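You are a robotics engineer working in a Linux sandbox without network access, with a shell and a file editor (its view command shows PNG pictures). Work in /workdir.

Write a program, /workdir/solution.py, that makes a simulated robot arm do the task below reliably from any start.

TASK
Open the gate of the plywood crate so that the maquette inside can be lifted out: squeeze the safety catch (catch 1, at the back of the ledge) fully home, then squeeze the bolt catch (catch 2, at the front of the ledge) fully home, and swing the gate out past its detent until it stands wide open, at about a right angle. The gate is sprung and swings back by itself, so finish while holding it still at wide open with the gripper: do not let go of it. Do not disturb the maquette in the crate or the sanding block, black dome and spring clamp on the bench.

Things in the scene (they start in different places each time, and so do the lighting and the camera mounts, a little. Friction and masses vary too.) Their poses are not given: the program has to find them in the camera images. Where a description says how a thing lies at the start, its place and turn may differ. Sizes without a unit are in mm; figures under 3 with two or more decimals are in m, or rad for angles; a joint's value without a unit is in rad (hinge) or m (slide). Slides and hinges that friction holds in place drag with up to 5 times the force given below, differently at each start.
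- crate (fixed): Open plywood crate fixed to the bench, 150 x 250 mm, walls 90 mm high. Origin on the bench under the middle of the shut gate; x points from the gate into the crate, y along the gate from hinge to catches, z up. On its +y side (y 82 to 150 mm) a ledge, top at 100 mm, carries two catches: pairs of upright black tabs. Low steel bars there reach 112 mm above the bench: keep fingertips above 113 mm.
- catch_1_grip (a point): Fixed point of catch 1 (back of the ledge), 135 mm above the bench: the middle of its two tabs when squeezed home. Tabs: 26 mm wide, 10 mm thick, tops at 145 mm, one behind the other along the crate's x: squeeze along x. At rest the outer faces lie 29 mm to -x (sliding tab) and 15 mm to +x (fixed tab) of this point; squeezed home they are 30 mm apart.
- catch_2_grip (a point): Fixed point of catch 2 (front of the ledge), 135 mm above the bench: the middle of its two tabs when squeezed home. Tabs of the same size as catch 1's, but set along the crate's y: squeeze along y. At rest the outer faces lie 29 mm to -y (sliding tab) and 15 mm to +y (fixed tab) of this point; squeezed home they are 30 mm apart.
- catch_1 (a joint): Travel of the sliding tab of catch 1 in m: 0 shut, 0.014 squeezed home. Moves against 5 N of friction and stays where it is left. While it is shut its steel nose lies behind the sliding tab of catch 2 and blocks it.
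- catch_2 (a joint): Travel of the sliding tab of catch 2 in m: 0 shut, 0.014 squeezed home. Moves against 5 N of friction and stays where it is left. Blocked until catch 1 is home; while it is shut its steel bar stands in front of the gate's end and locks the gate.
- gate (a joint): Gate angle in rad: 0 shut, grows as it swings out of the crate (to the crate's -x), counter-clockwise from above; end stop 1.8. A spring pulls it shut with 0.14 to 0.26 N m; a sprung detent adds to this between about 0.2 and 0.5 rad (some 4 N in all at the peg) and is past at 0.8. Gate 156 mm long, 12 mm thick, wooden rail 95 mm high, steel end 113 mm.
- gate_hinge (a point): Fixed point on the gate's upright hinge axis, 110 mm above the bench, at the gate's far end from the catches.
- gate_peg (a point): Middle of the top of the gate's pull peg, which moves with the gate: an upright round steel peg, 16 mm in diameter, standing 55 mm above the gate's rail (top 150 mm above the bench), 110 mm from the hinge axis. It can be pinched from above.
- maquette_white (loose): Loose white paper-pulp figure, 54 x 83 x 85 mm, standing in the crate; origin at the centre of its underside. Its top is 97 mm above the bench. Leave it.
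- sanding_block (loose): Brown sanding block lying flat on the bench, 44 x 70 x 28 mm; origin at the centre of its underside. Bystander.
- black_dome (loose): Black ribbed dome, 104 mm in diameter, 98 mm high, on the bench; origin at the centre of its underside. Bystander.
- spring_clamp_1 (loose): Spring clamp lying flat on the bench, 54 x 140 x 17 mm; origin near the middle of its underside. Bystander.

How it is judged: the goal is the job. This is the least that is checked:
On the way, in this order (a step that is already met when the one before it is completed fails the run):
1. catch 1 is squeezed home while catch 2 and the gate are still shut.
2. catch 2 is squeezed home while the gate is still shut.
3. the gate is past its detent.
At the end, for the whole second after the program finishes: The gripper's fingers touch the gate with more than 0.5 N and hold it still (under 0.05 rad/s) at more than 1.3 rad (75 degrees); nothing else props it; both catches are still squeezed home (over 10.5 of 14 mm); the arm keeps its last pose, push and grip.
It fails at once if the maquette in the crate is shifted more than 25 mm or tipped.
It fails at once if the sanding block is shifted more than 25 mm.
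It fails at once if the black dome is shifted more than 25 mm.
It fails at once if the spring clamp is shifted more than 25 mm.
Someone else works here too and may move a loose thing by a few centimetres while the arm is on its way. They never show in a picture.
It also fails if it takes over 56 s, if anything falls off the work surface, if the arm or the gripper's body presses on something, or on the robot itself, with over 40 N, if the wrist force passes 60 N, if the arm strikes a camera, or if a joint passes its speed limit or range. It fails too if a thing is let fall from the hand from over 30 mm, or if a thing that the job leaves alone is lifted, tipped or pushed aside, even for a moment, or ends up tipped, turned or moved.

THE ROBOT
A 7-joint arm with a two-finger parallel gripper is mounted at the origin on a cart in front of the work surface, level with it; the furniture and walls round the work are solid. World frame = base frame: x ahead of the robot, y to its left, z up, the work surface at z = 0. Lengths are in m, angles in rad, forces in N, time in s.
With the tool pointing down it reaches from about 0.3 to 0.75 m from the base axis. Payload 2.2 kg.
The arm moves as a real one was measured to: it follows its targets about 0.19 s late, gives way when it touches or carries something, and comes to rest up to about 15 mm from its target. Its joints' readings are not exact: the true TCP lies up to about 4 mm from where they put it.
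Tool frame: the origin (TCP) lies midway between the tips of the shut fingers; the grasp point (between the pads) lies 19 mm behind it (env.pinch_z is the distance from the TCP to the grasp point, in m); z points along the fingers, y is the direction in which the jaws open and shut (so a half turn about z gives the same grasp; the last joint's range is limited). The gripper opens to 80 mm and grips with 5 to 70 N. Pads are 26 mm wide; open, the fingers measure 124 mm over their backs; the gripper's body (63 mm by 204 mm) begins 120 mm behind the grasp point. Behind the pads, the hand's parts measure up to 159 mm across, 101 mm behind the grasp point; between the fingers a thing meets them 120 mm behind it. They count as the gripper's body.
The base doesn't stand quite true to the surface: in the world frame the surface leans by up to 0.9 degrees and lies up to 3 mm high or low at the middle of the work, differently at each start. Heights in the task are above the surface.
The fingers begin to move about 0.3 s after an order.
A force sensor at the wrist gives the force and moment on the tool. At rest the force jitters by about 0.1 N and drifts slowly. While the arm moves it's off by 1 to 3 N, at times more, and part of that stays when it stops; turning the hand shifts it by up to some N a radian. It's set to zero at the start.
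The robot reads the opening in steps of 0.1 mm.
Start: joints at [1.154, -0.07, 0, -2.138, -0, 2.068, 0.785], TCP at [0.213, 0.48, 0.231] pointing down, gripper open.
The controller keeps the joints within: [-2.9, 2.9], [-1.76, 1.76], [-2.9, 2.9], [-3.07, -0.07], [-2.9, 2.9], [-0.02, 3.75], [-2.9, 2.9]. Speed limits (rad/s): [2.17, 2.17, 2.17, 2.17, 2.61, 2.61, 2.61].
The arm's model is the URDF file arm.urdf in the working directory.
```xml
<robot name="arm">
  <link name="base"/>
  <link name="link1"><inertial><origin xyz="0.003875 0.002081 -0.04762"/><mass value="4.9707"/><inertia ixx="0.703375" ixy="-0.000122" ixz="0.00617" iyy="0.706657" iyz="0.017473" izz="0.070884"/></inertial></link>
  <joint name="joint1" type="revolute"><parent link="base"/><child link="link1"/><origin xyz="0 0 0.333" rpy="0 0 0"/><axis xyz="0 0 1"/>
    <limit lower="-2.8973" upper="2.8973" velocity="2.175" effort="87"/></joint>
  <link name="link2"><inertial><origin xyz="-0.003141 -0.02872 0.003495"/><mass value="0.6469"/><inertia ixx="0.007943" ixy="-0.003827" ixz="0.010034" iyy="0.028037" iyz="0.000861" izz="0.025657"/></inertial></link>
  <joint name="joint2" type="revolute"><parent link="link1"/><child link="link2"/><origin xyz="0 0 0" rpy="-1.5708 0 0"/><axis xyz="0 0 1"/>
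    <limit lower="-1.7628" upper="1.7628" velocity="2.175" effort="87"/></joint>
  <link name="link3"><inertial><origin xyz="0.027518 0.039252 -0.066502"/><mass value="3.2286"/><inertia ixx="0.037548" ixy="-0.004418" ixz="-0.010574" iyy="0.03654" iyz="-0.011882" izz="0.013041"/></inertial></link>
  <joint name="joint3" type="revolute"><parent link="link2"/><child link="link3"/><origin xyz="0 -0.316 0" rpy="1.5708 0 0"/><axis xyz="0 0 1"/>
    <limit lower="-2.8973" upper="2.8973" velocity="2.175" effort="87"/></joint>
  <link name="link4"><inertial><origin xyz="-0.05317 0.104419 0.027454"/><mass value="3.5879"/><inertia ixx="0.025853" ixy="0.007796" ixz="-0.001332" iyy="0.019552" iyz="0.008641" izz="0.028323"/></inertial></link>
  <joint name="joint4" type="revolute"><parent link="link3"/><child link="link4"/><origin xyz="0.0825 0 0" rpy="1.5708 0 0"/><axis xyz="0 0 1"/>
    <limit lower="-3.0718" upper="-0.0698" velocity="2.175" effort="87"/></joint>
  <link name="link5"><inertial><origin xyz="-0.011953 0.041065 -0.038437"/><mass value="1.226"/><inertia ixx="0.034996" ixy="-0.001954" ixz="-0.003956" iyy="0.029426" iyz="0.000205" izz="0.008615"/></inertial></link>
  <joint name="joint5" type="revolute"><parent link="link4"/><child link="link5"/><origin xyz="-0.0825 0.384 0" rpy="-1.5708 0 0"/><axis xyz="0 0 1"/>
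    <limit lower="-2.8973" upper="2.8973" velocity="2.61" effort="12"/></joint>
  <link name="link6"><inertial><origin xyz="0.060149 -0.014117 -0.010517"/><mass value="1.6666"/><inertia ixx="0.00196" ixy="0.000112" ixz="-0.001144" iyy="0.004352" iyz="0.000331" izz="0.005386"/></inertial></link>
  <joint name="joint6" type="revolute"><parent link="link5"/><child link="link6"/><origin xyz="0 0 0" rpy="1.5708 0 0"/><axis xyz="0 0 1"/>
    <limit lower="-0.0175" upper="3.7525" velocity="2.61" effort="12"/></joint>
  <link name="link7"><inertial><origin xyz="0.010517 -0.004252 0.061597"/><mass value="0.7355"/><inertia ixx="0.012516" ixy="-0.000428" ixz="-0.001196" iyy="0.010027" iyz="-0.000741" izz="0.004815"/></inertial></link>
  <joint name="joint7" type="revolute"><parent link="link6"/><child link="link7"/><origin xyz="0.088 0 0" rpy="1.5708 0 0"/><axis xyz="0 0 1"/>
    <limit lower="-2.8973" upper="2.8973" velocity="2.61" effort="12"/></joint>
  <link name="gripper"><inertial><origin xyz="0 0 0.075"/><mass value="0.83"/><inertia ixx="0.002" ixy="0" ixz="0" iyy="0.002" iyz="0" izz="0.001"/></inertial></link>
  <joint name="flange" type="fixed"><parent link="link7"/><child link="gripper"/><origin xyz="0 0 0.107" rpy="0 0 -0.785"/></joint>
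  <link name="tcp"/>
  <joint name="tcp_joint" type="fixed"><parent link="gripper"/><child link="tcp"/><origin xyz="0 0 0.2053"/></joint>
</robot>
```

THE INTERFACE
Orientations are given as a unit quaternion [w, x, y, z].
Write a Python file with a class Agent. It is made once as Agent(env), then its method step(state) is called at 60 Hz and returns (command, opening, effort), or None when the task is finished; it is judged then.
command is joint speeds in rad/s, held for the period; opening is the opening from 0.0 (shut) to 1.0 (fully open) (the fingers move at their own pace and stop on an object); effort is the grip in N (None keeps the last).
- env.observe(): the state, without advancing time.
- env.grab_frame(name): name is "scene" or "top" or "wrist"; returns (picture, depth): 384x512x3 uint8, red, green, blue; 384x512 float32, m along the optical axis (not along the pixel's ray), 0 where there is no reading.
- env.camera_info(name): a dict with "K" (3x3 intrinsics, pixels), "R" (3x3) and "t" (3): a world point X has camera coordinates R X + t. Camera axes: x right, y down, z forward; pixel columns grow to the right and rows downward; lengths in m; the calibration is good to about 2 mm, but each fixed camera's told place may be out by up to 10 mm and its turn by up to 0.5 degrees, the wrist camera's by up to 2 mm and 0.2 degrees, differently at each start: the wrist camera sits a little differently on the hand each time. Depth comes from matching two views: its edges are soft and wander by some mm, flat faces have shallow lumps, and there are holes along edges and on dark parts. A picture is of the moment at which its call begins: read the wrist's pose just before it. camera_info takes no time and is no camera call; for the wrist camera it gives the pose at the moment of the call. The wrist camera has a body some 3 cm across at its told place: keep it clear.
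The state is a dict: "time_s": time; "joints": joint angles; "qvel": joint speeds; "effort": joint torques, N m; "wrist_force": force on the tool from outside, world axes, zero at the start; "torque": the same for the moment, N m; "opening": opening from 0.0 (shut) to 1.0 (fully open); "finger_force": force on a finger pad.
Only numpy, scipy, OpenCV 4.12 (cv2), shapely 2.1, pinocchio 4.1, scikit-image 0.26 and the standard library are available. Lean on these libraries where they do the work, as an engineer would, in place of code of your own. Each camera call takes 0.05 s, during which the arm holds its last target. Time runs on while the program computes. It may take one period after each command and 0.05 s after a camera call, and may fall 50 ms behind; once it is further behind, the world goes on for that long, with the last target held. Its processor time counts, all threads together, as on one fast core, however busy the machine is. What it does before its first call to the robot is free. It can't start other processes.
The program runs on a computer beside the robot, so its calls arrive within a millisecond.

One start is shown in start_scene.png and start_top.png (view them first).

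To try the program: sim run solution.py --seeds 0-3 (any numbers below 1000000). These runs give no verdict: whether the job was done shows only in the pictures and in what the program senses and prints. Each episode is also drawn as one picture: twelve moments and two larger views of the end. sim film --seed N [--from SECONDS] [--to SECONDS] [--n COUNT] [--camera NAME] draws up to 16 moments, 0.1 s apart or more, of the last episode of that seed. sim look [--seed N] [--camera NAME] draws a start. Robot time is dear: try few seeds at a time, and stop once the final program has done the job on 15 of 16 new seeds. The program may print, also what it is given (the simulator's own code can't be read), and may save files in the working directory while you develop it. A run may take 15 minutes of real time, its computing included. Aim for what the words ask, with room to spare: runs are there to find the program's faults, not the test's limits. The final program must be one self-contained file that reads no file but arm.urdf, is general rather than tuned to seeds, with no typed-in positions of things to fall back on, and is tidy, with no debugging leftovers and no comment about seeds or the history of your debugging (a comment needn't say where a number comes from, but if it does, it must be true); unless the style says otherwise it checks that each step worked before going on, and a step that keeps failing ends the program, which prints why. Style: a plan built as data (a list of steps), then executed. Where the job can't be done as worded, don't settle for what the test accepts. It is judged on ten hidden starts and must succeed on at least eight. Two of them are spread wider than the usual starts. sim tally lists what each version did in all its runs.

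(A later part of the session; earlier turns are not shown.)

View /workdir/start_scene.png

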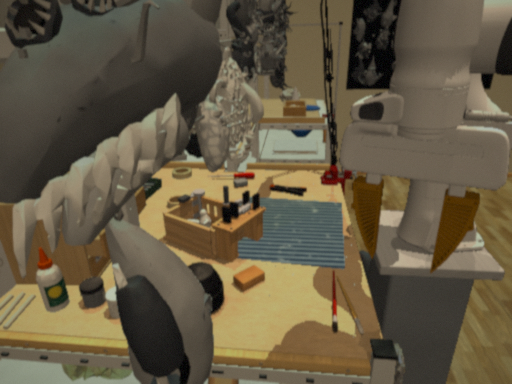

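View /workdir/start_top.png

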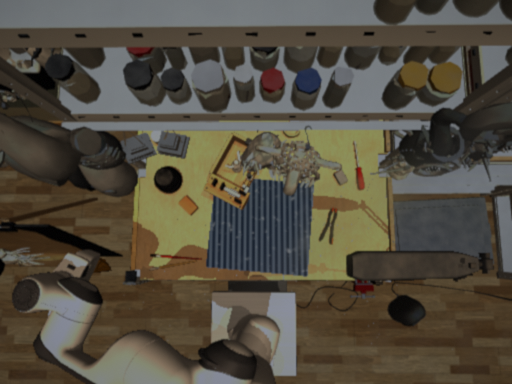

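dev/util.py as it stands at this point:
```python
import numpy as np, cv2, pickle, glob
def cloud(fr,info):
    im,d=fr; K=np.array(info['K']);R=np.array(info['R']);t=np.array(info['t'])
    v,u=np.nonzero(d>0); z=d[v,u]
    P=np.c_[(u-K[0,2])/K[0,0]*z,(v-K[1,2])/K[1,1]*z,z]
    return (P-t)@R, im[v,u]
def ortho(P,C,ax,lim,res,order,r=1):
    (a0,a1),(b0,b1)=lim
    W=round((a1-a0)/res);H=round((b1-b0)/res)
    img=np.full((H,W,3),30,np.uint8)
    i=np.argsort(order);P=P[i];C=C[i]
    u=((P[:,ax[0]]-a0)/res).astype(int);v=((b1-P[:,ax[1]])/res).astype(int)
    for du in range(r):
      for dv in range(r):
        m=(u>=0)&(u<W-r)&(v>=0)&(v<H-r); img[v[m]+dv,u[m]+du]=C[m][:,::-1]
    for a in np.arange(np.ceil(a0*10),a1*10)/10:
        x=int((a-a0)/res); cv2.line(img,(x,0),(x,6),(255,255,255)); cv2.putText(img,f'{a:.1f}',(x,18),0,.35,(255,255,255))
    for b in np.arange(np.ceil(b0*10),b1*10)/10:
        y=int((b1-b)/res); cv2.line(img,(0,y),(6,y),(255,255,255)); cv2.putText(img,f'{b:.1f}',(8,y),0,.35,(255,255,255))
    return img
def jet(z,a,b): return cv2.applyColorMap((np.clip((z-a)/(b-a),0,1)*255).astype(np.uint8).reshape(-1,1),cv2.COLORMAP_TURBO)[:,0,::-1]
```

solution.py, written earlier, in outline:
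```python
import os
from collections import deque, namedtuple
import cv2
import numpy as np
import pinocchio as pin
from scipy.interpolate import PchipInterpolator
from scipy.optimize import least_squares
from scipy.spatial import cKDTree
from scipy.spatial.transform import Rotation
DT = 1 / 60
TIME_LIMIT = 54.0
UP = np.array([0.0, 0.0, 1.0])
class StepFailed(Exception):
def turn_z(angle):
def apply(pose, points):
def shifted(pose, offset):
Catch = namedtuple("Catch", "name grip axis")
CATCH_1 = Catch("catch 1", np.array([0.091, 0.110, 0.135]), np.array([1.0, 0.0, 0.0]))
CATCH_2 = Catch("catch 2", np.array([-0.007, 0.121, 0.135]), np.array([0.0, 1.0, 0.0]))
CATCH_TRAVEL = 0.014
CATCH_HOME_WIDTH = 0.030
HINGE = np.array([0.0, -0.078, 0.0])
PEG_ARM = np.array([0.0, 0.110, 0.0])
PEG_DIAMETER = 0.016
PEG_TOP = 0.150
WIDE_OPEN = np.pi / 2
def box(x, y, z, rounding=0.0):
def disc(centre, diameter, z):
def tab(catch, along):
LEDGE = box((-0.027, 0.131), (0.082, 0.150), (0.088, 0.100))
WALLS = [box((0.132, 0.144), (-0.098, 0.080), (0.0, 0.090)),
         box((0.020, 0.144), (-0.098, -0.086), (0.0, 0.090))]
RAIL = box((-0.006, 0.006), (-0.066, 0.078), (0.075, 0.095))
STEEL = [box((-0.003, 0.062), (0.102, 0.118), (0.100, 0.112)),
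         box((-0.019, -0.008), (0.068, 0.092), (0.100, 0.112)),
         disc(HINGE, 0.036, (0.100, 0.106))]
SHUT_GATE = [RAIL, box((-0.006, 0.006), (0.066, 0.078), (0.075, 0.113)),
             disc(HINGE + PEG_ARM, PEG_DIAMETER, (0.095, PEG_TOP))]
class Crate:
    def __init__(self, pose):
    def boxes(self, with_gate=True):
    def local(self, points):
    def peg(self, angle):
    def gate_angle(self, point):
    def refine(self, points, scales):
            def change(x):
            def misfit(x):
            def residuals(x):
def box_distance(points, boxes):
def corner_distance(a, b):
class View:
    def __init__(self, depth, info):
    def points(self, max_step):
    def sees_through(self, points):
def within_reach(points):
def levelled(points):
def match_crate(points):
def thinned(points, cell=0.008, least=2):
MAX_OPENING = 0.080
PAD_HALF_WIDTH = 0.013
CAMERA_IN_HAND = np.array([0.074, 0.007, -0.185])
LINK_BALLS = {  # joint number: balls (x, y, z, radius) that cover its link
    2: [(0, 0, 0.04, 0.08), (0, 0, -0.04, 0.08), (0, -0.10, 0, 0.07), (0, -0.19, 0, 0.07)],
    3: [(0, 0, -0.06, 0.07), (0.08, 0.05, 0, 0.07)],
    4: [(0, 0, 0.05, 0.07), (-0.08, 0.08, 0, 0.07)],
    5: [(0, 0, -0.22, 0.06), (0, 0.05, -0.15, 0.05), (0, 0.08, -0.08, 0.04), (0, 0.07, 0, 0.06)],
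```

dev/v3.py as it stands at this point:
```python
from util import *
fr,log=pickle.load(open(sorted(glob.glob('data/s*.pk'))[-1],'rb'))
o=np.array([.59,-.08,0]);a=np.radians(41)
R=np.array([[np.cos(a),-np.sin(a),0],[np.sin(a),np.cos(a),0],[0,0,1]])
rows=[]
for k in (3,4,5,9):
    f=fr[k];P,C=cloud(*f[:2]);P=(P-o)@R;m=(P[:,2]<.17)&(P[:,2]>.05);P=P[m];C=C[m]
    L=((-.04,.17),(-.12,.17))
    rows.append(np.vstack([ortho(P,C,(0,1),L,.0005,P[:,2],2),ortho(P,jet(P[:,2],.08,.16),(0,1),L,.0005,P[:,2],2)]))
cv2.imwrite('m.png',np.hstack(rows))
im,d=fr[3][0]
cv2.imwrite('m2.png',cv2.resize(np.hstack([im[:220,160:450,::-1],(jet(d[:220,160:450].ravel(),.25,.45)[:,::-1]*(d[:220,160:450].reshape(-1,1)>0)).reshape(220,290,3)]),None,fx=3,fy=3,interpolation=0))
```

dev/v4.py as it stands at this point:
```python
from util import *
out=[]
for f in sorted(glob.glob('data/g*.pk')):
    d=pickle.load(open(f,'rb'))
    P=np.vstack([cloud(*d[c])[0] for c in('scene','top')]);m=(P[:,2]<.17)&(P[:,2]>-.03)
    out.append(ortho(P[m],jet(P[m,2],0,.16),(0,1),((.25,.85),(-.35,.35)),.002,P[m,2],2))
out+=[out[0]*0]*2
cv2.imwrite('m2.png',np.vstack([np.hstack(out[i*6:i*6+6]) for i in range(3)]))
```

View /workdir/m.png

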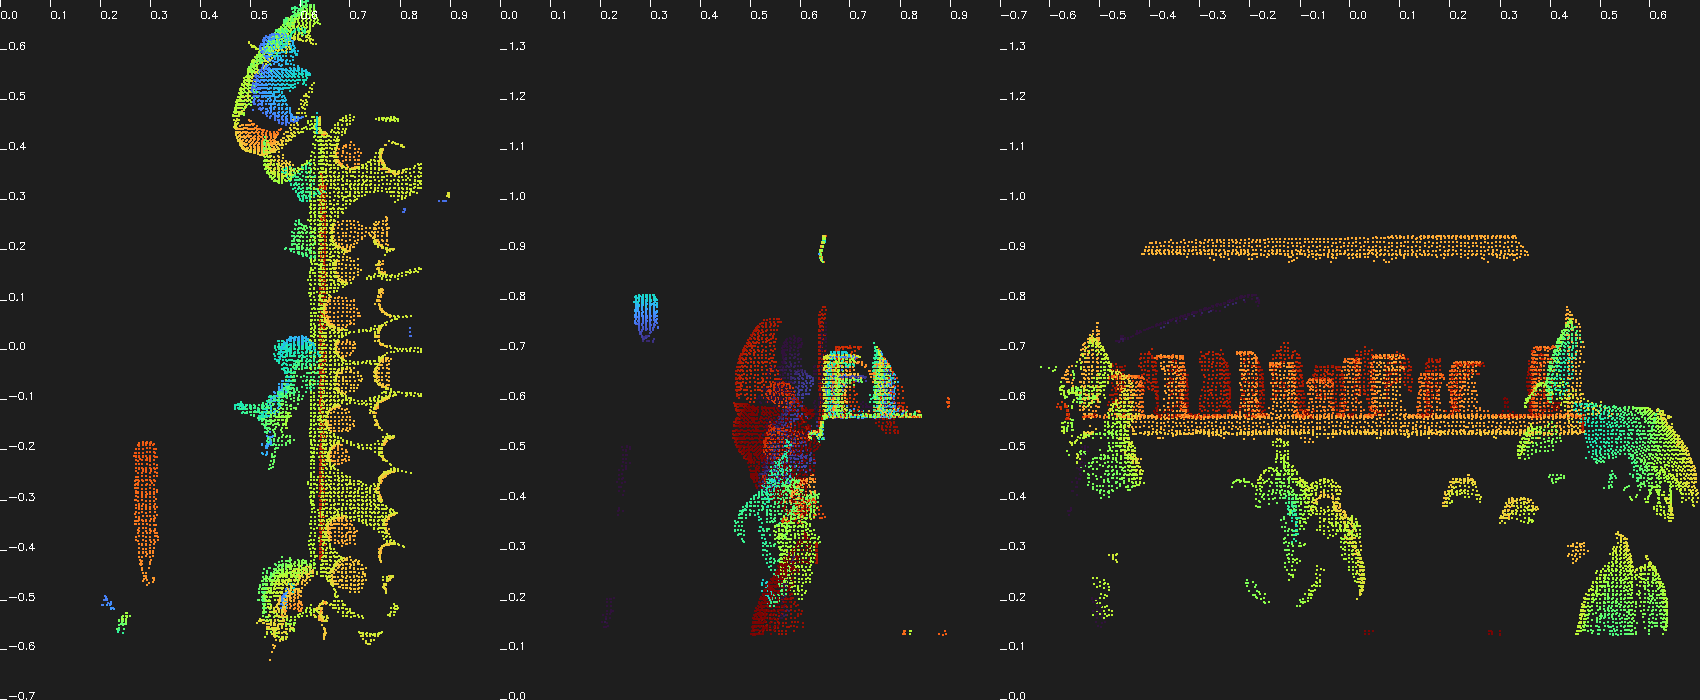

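```bash
cd /workdir; cat > dev/off2.py <<'E'
import sys,time;sys.path.insert(0,'.')
from util import *
from solution import *
np.set_printoptions(precision=3,suppress=True,linewidth=170)
arm=Arm()
fr,log=pickle.load(open(sorted(glob.glob('data/s*.pk'))[-1],'rb'))
for f in sorted(glob.glob('data/g*.pk')):
    d=pickle.load(open(f,'rb'));t0=time.process_time()
    cl=[levelled(within_reach(View(d[c][0][1],d[c][1]).points(.04))) for c in('scene','top')]
    pose,sc=match_crate(np.vstack(cl));cr=Crate(pose);pl=Planner(arm,cr)
    pl.add(np.vstack(cl),d['st']['joints'],2)
    for k in range(2,10):
        v=View(fr[k][0][1],fr[k][1]);pl.clear(v);P=within_reach(v.points(.04));pl.add(P[P[:,2]>.172],fr[k][2]['joints'],3)
    cr.home={'catch 1','catch 2'}
    yaw=pin.log3(pose.rotation)[2];print(pose.translation,round(np.degrees(yaw)))
    res=[]
    for h in np.arange(-90,91,10):
      for lean in (35,45,55,65,75,82,90):
       for flip in (0,1):
        g=Grip(np.radians(h+180*flip)-yaw,np.radians(lean)*(1-2*flip))
        st=approach(swing_poses(cr,g)[0]);r0=pl.hand_room(st,PEG_OPENING,.005)
        if r0<-.02: continue
        for turn in(0,.2,.4,.6):
            g=g._replace(turn=turn);sw=swing_poses(cr,g)[1:];r=min(r0,pl.hand_room(sw,.016,.005,False))
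            res.append([r,h,lean,flip,turn,st+sw])
    res.sort(key=lambda r:-r[0]);n=0
    for i,r in enumerate(res[:200]):
        p=arm.follow(r[5]);ar=pl.arm_room(p)
        if i<2 or ar>0: print('   ',i,round(r[0]*1e3),r[1:5],round(ar*1e3),None if p is None else (round(arm.slack(p),2),p[0],p[-1]))
        n+=ar>0
        if n>=2:break
E
OMP_NUM_THREADS=1 python dev/off2.py | sed 's/np.int64//g;s/np.float64//g;s/array//g'
```

```text
[ 0.588 -0.067  0.   ] 40
    0 31 [(20), 82, 0, 0] -1000 ((0.03), ([ 1.021, -1.56 , -2.151, -2.894, -0.542,  3.6  , -0.741]), ([ 0.942, -1.703, -2.034, -2.536, -0.547,  3.194, -0.692]))
    1 31 [(20), 82, 0, 0.2] -1000 ((-0.02), ([ 1.021, -1.56 , -2.151, -2.894, -0.542,  3.6  , -0.741]), ([ 0.949, -1.779, -1.913, -2.299, -0.479,  2.645, -0.754]))
    23 21 [(10), 65, 1, 0] 35 ((0.25), ([-0.35 , -0.231,  0.127, -2.817,  2.505,  2.48 ,  1.164]), ([-0.536,  0.148, -0.024, -2.514,  2.156,  2.324,  1.226]))
    24 21 [(10), 65, 1, 0.2] 35 ((0.25), ([-0.35 , -0.231,  0.127, -2.817,  2.505,  2.48 ,  1.164]), ([-0.603,  0.252, -0.081, -2.373,  1.697,  2.127,  1.36 ]))
[ 0.608 -0.067  0.   ] 48
    0 15 [(30), 82, 0, 0] -1000 ((0.0), ([ 0.968, -1.583, -1.83 , -2.741,  0.494,  3.217, -1.517]), ([ 1.144, -1.477, -1.863, -2.321,  0.47 ,  2.906, -1.428]))
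    1 15 [(30), 82, 0, 0.2] -1000 ((0.0), ([ 0.968, -1.583, -1.83 , -2.741,  0.494,  3.217, -1.517]), ([ 1.306, -1.33 , -1.96 , -2.028,  0.364,  2.402, -1.308]))
    25 -2 [(30), 75, 0, 0] 35 ((0.42), ([-0.362,  0.089, -0.204, -2.652,  1.924,  1.981, -1.96 ]), ([-0.453,  0.439, -0.266, -2.243,  1.809,  1.866, -1.853]))
    26 -2 [(30), 75, 0, 0.2] 35 ((0.42), ([-0.362,  0.089, -0.204, -2.652,  1.924,  1.981, -1.96 ]), ([-0.509,  0.603, -0.284, -1.966,  1.504,  1.649, -1.765]))
[ 0.547 -0.007  0.   ] 68
    0 20 [(50), 82, 0, 0] -1000 ((0.53), ([-0.585,  0.273, -0.137, -2.544,  1.52 ,  1.662, -2.029]), ([-0.602,  0.585, -0.127, -2.083,  1.53 ,  1.628, -1.879]))
    1 20 [(50), 82, 0, 0.2] -1000 ((0.53), ([-0.585,  0.273, -0.137, -2.544,  1.52 ,  1.662, -2.029]), ([-0.62 ,  0.768, -0.121, -1.742,  1.275,  1.432, -1.778]))
    13 7 [(50), 75, 0, 0] 35 ((0.49), ([-0.462,  0.139, -0.212, -2.584,  1.498,  1.793, -1.923]), ([-0.496,  0.505, -0.207, -2.118,  1.506,  1.721, -1.821]))
    14 7 [(50), 75, 0, 0.2] 35 ((0.49), ([-0.462,  0.139, -0.212, -2.584,  1.498,  1.793, -1.923]), ([-0.53 ,  0.687, -0.198, -1.793,  1.253,  1.505, -1.754]))
[ 0.578 -0.002  0.   ] 64
    0 19 [(40), 82, 0, 0] -1000 ((0.11), ([ 0.927, -1.549, -1.985, -2.788, -0.181,  3.043, -1.004]), ([ 1.172, -1.644, -1.903, -2.315, -0.147,  2.828, -0.974]))
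    1 18 [(40), 82, 0, 0.2] -1000 ((0.11), ([ 0.927, -1.549, -1.985, -2.788, -0.181,  3.043, -1.004]), ([ 1.314, -1.622, -1.859, -1.996, -0.133,  2.336, -0.985]))
    3 4 [(40), 75, 0, 0] 35 ((0.25), ([ 0.979, -1.385, -1.858, -2.824, -0.113,  3.108, -0.898]), ([ 1.219, -1.476, -1.877, -2.345, -0.098,  2.881, -0.909]))
    4 4 [(40), 75, 0, 0.2] 35 ((0.25), ([ 0.979, -1.385, -1.858, -2.824, -0.113,  3.108, -0.898]), ([ 1.34 , -1.474, -1.861, -2.037, -0.108,  2.389, -0.951]))
[0.532 0.058 0.   ] 56
    0 35 [(-90), 45, 1, 0.6] 14 ((0.46), ([ 0.574,  0.295, -0.006, -1.91 , -0.642,  1.684,  0.032]), ([ 0.235, -0.028, -0.331, -2.558, -1.829,  2.754, -0.12 ]))
    1 35 [(-90), 55, 0, 0.6] -1000 ((-0.44), ([ 0.718,  0.43 , -0.095, -1.813, -0.692,  1.565,  3.223]), ([ 0.406, -0.014, -0.411, -2.608, -2.084,  2.556,  3.337]))
    6 35 [(-80), 55, 1, 0.6] 35 ((0.38), ([ 0.671,  0.31 , -0.004, -1.998, -0.811,  1.671,  0.069]), ([ 0.305, -0.032, -0.384, -2.612, -2.414,  2.663,  0.328]))
[ 0.593 -0.057  0.   ] 52
    0 24 [(30), 82, 0, 0] -1000 ((0.06), ([ 0.91 , -1.589, -2.038, -2.807, -0.343,  3.227, -0.881]), ([ 1.053, -1.699, -1.928, -2.367, -0.301,  2.949, -0.862]))
    1 24 [(30), 82, 0, 0.2] -1000 ((0.06), ([ 0.91 , -1.589, -2.038, -2.807, -0.343,  3.227, -0.881]), ([ 1.159, -1.701, -1.851, -2.073, -0.257,  2.444, -0.897]))
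    8 9 [(30), 75, 0, 0] 35 ((0.23), ([ 0.981, -1.398, -1.914, -2.84 , -0.279,  3.299, -0.743]), ([ 1.108, -1.523, -1.9  , -2.396, -0.268,  3.005, -0.768]))
    9 9 [(30), 75, 0, 0.2] 35 ((0.21), ([ 0.981, -1.398, -1.914, -2.84 , -0.279,  3.299, -0.743]), ([ 1.187, -1.557, -1.844, -2.111, -0.249,  2.495, -0.84 ]))
[ 0.608 -0.077  0.   ] 44
    0 19 [(20), 82, 0, 0] -1000 ((0.04), ([ 1.059, -1.571, -2.114, -2.834, -0.529,  3.582, -0.713]), ([ 1.029, -1.725, -1.995, -2.443, -0.528,  3.188, -0.678]))
    1 19 [(20), 82, 0, 0.2] -1000 ((-0.04), ([ 1.059, -1.571, -2.114, -2.834, -0.529,  3.582, -0.713]), ([ 1.041, -1.799, -1.877, -2.201, -0.467,  2.636, -0.748]))
    37 0 [(30), 75, 0, 0] 35 ((0.44), ([-0.385,  0.102, -0.199, -2.635,  1.905,  1.974, -1.952]), ([-0.48 ,  0.436, -0.266, -2.248,  1.785,  1.853, -1.855]))
    38 0 [(30), 75, 0, 0.2] 35 ((0.44), ([-0.385,  0.102, -0.199, -2.635,  1.905,  1.974, -1.952]), ([-0.535,  0.602, -0.282, -1.967,  1.484,  1.637, -1.77 ]))
[ 0.547 -0.117  0.   ] 36
    0 35 [(-40), 55, 0, 0.2] -1000 ((-0.53), ([-1.129, -0.856,  1.451, -2.951,  0.082,  3.305,  1.886]), ([-2.529, -0.841,  1.89 , -2.711, -0.545,  4.286,  1.681]))
    1 35 [(-40), 55, 0, 0.4] -1000 ((-0.81), ([-1.129, -0.856,  1.451, -2.951,  0.082,  3.305,  1.886]), ([-2.814, -0.929,  1.947, -2.524, -0.833,  4.561,  1.572]))
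    38 33 [(-60), 65, 1, 0.2] 35 ((0.32), ([ 0.157,  0.021,  0.237, -2.558, -1.434,  2.   ,  0.162]), ([-0.205,  0.045, -0.125, -2.643, -2.581,  2.414,  0.531]))
    63 30 [(-30), 35, 1, 0.2] 35 ((0.26), ([-0.656, -0.408,  0.572, -2.813, -0.344,  3.014, -1.565]), ([-1.892,  0.288,  1.168, -2.527, -1.273,  3.211, -1.668]))
[ 0.613 -0.057  0.   ] 48
    0 11 [(30), 82, 0, 0] -1000 ((0.05), ([ 0.994, -1.607, -2.024, -2.754, -0.369,  3.261, -0.836]), ([ 1.084, -1.715, -1.923, -2.34 , -0.333,  2.954, -0.832]))
    1 11 [(30), 82, 0, 0.2] -1000 ((0.04), ([ 0.994, -1.607, -2.024, -2.754, -0.369,  3.261, -0.836]), ([ 1.186, -1.724, -1.84 , -2.046, -0.283,  2.444, -0.876]))
    23 -5 [(20), 65, 1, 0] 17 ((0.36), ([-0.243, -0.123, -0.073, -2.714,  2.177,  2.4  ,  1.272]), ([-0.377,  0.271, -0.187, -2.347,  1.945,  2.234,  1.352]))
    24 -5 [(20), 65, 1, 0.2] 17 ((0.36), ([-0.243, -0.123, -0.073, -2.714,  2.177,  2.4  ,  1.272]), ([-0.444,  0.399, -0.229, -2.159,  1.566,  1.995,  1.446]))
[ 0.552 -0.102  0.   ] 64
    0 33 [(-10), 55, 1, 0.6] -1000 ((-0.66), ([-0.163, -0.09 ,  0.011, -3.101,  0.024,  3.971, -2.359]), ([-0.699,  0.92 , -0.195, -1.421, -1.921,  4.413, -1.499]))
    1 32 [(-10), 55, 0, 0.6] -1000 ((-0.66), ([-0.163, -0.09 ,  0.011, -3.101,  0.024,  3.971,  0.782]), ([-0.699,  0.92 , -0.195, -1.421, -1.921,  4.413,  1.643]))
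    19 26 [(10), 55, 1, 0.2] 35 ((0.24), ([-0.445, -0.37 ,  0.164, -2.833,  2.086,  2.661,  1.556]), ([-0.667,  0.27 ,  0.023, -2.239,  1.487,  2.307,  1.589]))
    20 26 [(10), 55, 1, 0.4] 35 ((0.24), ([-0.445, -0.37 ,  0.164, -2.833,  2.086,  2.661,  1.556]), ([-0.706,  0.404, -0.013, -2.028,  1.178,  2.047,  1.608]))
[ 0.547 -0.072  0.   ] 48
    0 35 [(-50), 65, 0, 0.6] -1000 ((-1.42), ([ 0.168, -0.075,  0.283, -2.672, -1.529,  2.086,  3.321]), ([-0.318,  0.095, -0.243, -2.59 , -3.994,  2.336,  4.321]))
    1 35 [(-50), 65, 1, 0.6] -1000 ((-1.1), ([ 0.168, -0.075,  0.283, -2.672, -1.529,  2.086,  0.18 ]), ([-0.318,  0.095, -0.243, -2.59 , -3.994,  2.336,  1.18 ]))
    17 35 [(20), 65, 1, 0] 35 ((0.18), ([-0.336, -0.285, -0.11 , -2.888,  2.042,  2.355,  1.294]), ([-0.46 ,  0.178, -0.226, -2.488,  1.855,  2.168,  1.311]))
    18 35 [(20), 65, 1, 0.2] 35 ((0.18), ([-0.336, -0.285, -0.11 , -2.888,  2.042,  2.355,  1.294]), ([-0.518,  0.317, -0.266, -2.287,  1.489,  1.94 ,  1.384]))
[ 0.547 -0.077  0.   ] 44
    0 35 [(-50), 55, 0, 0.6] -1000 ((-1.62), ([ 0.031, -0.19 ,  0.288, -2.666, -1.391,  2.309,  3.086]), ([-0.256,  0.037, -0.24 , -2.544, -4.147,  2.588,  4.515]))
    1 35 [(-50), 55, 1, 0.6] -1000 ((-1.25), ([ 0.031, -0.19 ,  0.288, -2.666, -1.391,  2.309, -0.056]), ([-0.256,  0.037, -0.24 , -2.544, -4.147,  2.588,  1.373]))
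    45 35 [(20), 65, 1, 0] 35 ((0.19), ([-0.339, -0.276, -0.116, -2.88 ,  2.033,  2.351,  1.296]), ([-0.469,  0.168, -0.24 , -2.503,  1.836,  2.156,  1.307]))
    46 35 [(20), 65, 1, 0.2] 35 ((0.19), ([-0.339, -0.276, -0.116, -2.88 ,  2.033,  2.351,  1.296]), ([-0.526,  0.309, -0.279, -2.299,  1.475,  1.928,  1.377]))
[0.613 0.098 0.   ] 48
    0 35 [(-50), 65, 0, 0.2] -1000 ((-0.62), ([ 0.707,  0.284,  0.016, -2.19 , -1.276,  1.892,  3.217]), ([ 0.412,  0.172, -0.273, -2.482, -2.184,  2.38 ,  3.517]))
    1 35 [(-50), 65, 0, 0.4] -1000 ((-0.89), ([ 0.707,  0.284,  0.016, -2.19 , -1.276,  1.892,  3.217]), ([ 0.34 ,  0.127, -0.327, -2.528, -2.778,  2.49 ,  3.782]))
    2 35 [(-50), 65, 1, 0.2] 35 ((0.55), ([ 0.707,  0.284,  0.016, -2.19 , -1.276,  1.892,  0.075]), ([ 0.412,  0.172, -0.273, -2.482, -2.184,  2.38 ,  0.376]))
    4 33 [(-50), 65, 1, 0] 35 ((0.67), ([ 0.707,  0.284,  0.016, -2.19 , -1.276,  1.892,  0.075]), ([ 0.468,  0.269, -0.212, -2.353, -1.69 ,  2.21 ,  0.213]))
[ 0.608 -0.002  0.   ] 48
    0 15 [(30), 82, 0, 0] -1000 ((0.04), ([ 1.121, -1.587, -2.092, -2.823, -0.486,  3.458, -0.758]), ([ 1.106, -1.721, -1.982, -2.45 , -0.468,  3.092, -0.741]))
    1 15 [(30), 82, 0, 0.2] -1000 ((-0.0), ([ 1.121, -1.587, -2.092, -2.823, -0.486,  3.458, -0.758]), ([ 1.156, -1.767, -1.872, -2.189, -0.402,  2.564, -0.8  ]))
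    3 4 [(-50), 65, 1, 0.2] 35 ((0.41), ([ 0.409,  0.138,  0.137, -2.404, -1.444,  1.997,  0.121]), ([ 0.074,  0.158, -0.175, -2.487, -2.484,  2.449,  0.481]))
    12 -2 [(20), 65, 1, 0] 23 ((0.31), ([-0.18 , -0.168,  0.022, -2.757,  2.368,  2.456,  1.205]), ([-0.341,  0.204, -0.114, -2.437,  2.066,  2.292,  1.284]))
[0.628 0.043 0.   ] 68
    0 -7 [(-30), 65, 1, 0] 29 ((0.48), ([ 0.299, -0.005,  0.167, -2.588, -1.826,  2.243,  0.183]), ([ 0.044,  0.286, -0.057, -2.294, -2.358,  2.472,  0.371]))
    1 -9 [(-90), 65, 0, 0] -1000 ((-0.25), ([ 0.797,  0.781, -0.296, -1.417, -0.715,  1.483,  3.073]), ([ 0.562,  0.779, -0.409, -1.593, -0.85 ,  1.851,  3.03 ]))
    28 -26 [(-30), 55, 1, 0] 8 ((0.52), ([ 0.229, -0.077,  0.132, -2.548, -1.646,  2.461, -0.07 ]), ([-0.009,  0.267, -0.073, -2.219, -2.167,  2.716,  0.138]))
[ 0.497 -0.137  0.   ] 36
    0 35 [(-60), 55, 0, 0.2] -1000 ((-0.72), ([-0.125, -0.266,  0.388, -2.732, -1.276,  2.277,  3.087]), ([-0.48 , -0.07 , -0.013, -2.648, -2.651,  2.713,  3.613]))
    1 35 [(-60), 55, 0, 0.4] -1000 ((-1.19), ([-0.125, -0.266,  0.388, -2.732, -1.276,  2.277,  3.087]), ([-0.401, -0.07 , -0.147, -2.638, -3.402,  2.747,  4.085]))
    3 35 [(-60), 55, 1, 0.2] 35 ((0.25), ([-0.125, -0.266,  0.388, -2.732, -1.276,  2.277, -0.055]), ([-0.48 , -0.07 , -0.013, -2.648, -2.651,  2.713,  0.472]))
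    10 35 [(-60), 65, 1, 0] 35 ((0.27), ([ 0.039, -0.124,  0.353, -2.723, -1.424,  2.047,  0.188]), ([-0.294,  0.016,  0.029, -2.698, -2.141,  2.279,  0.389]))
```

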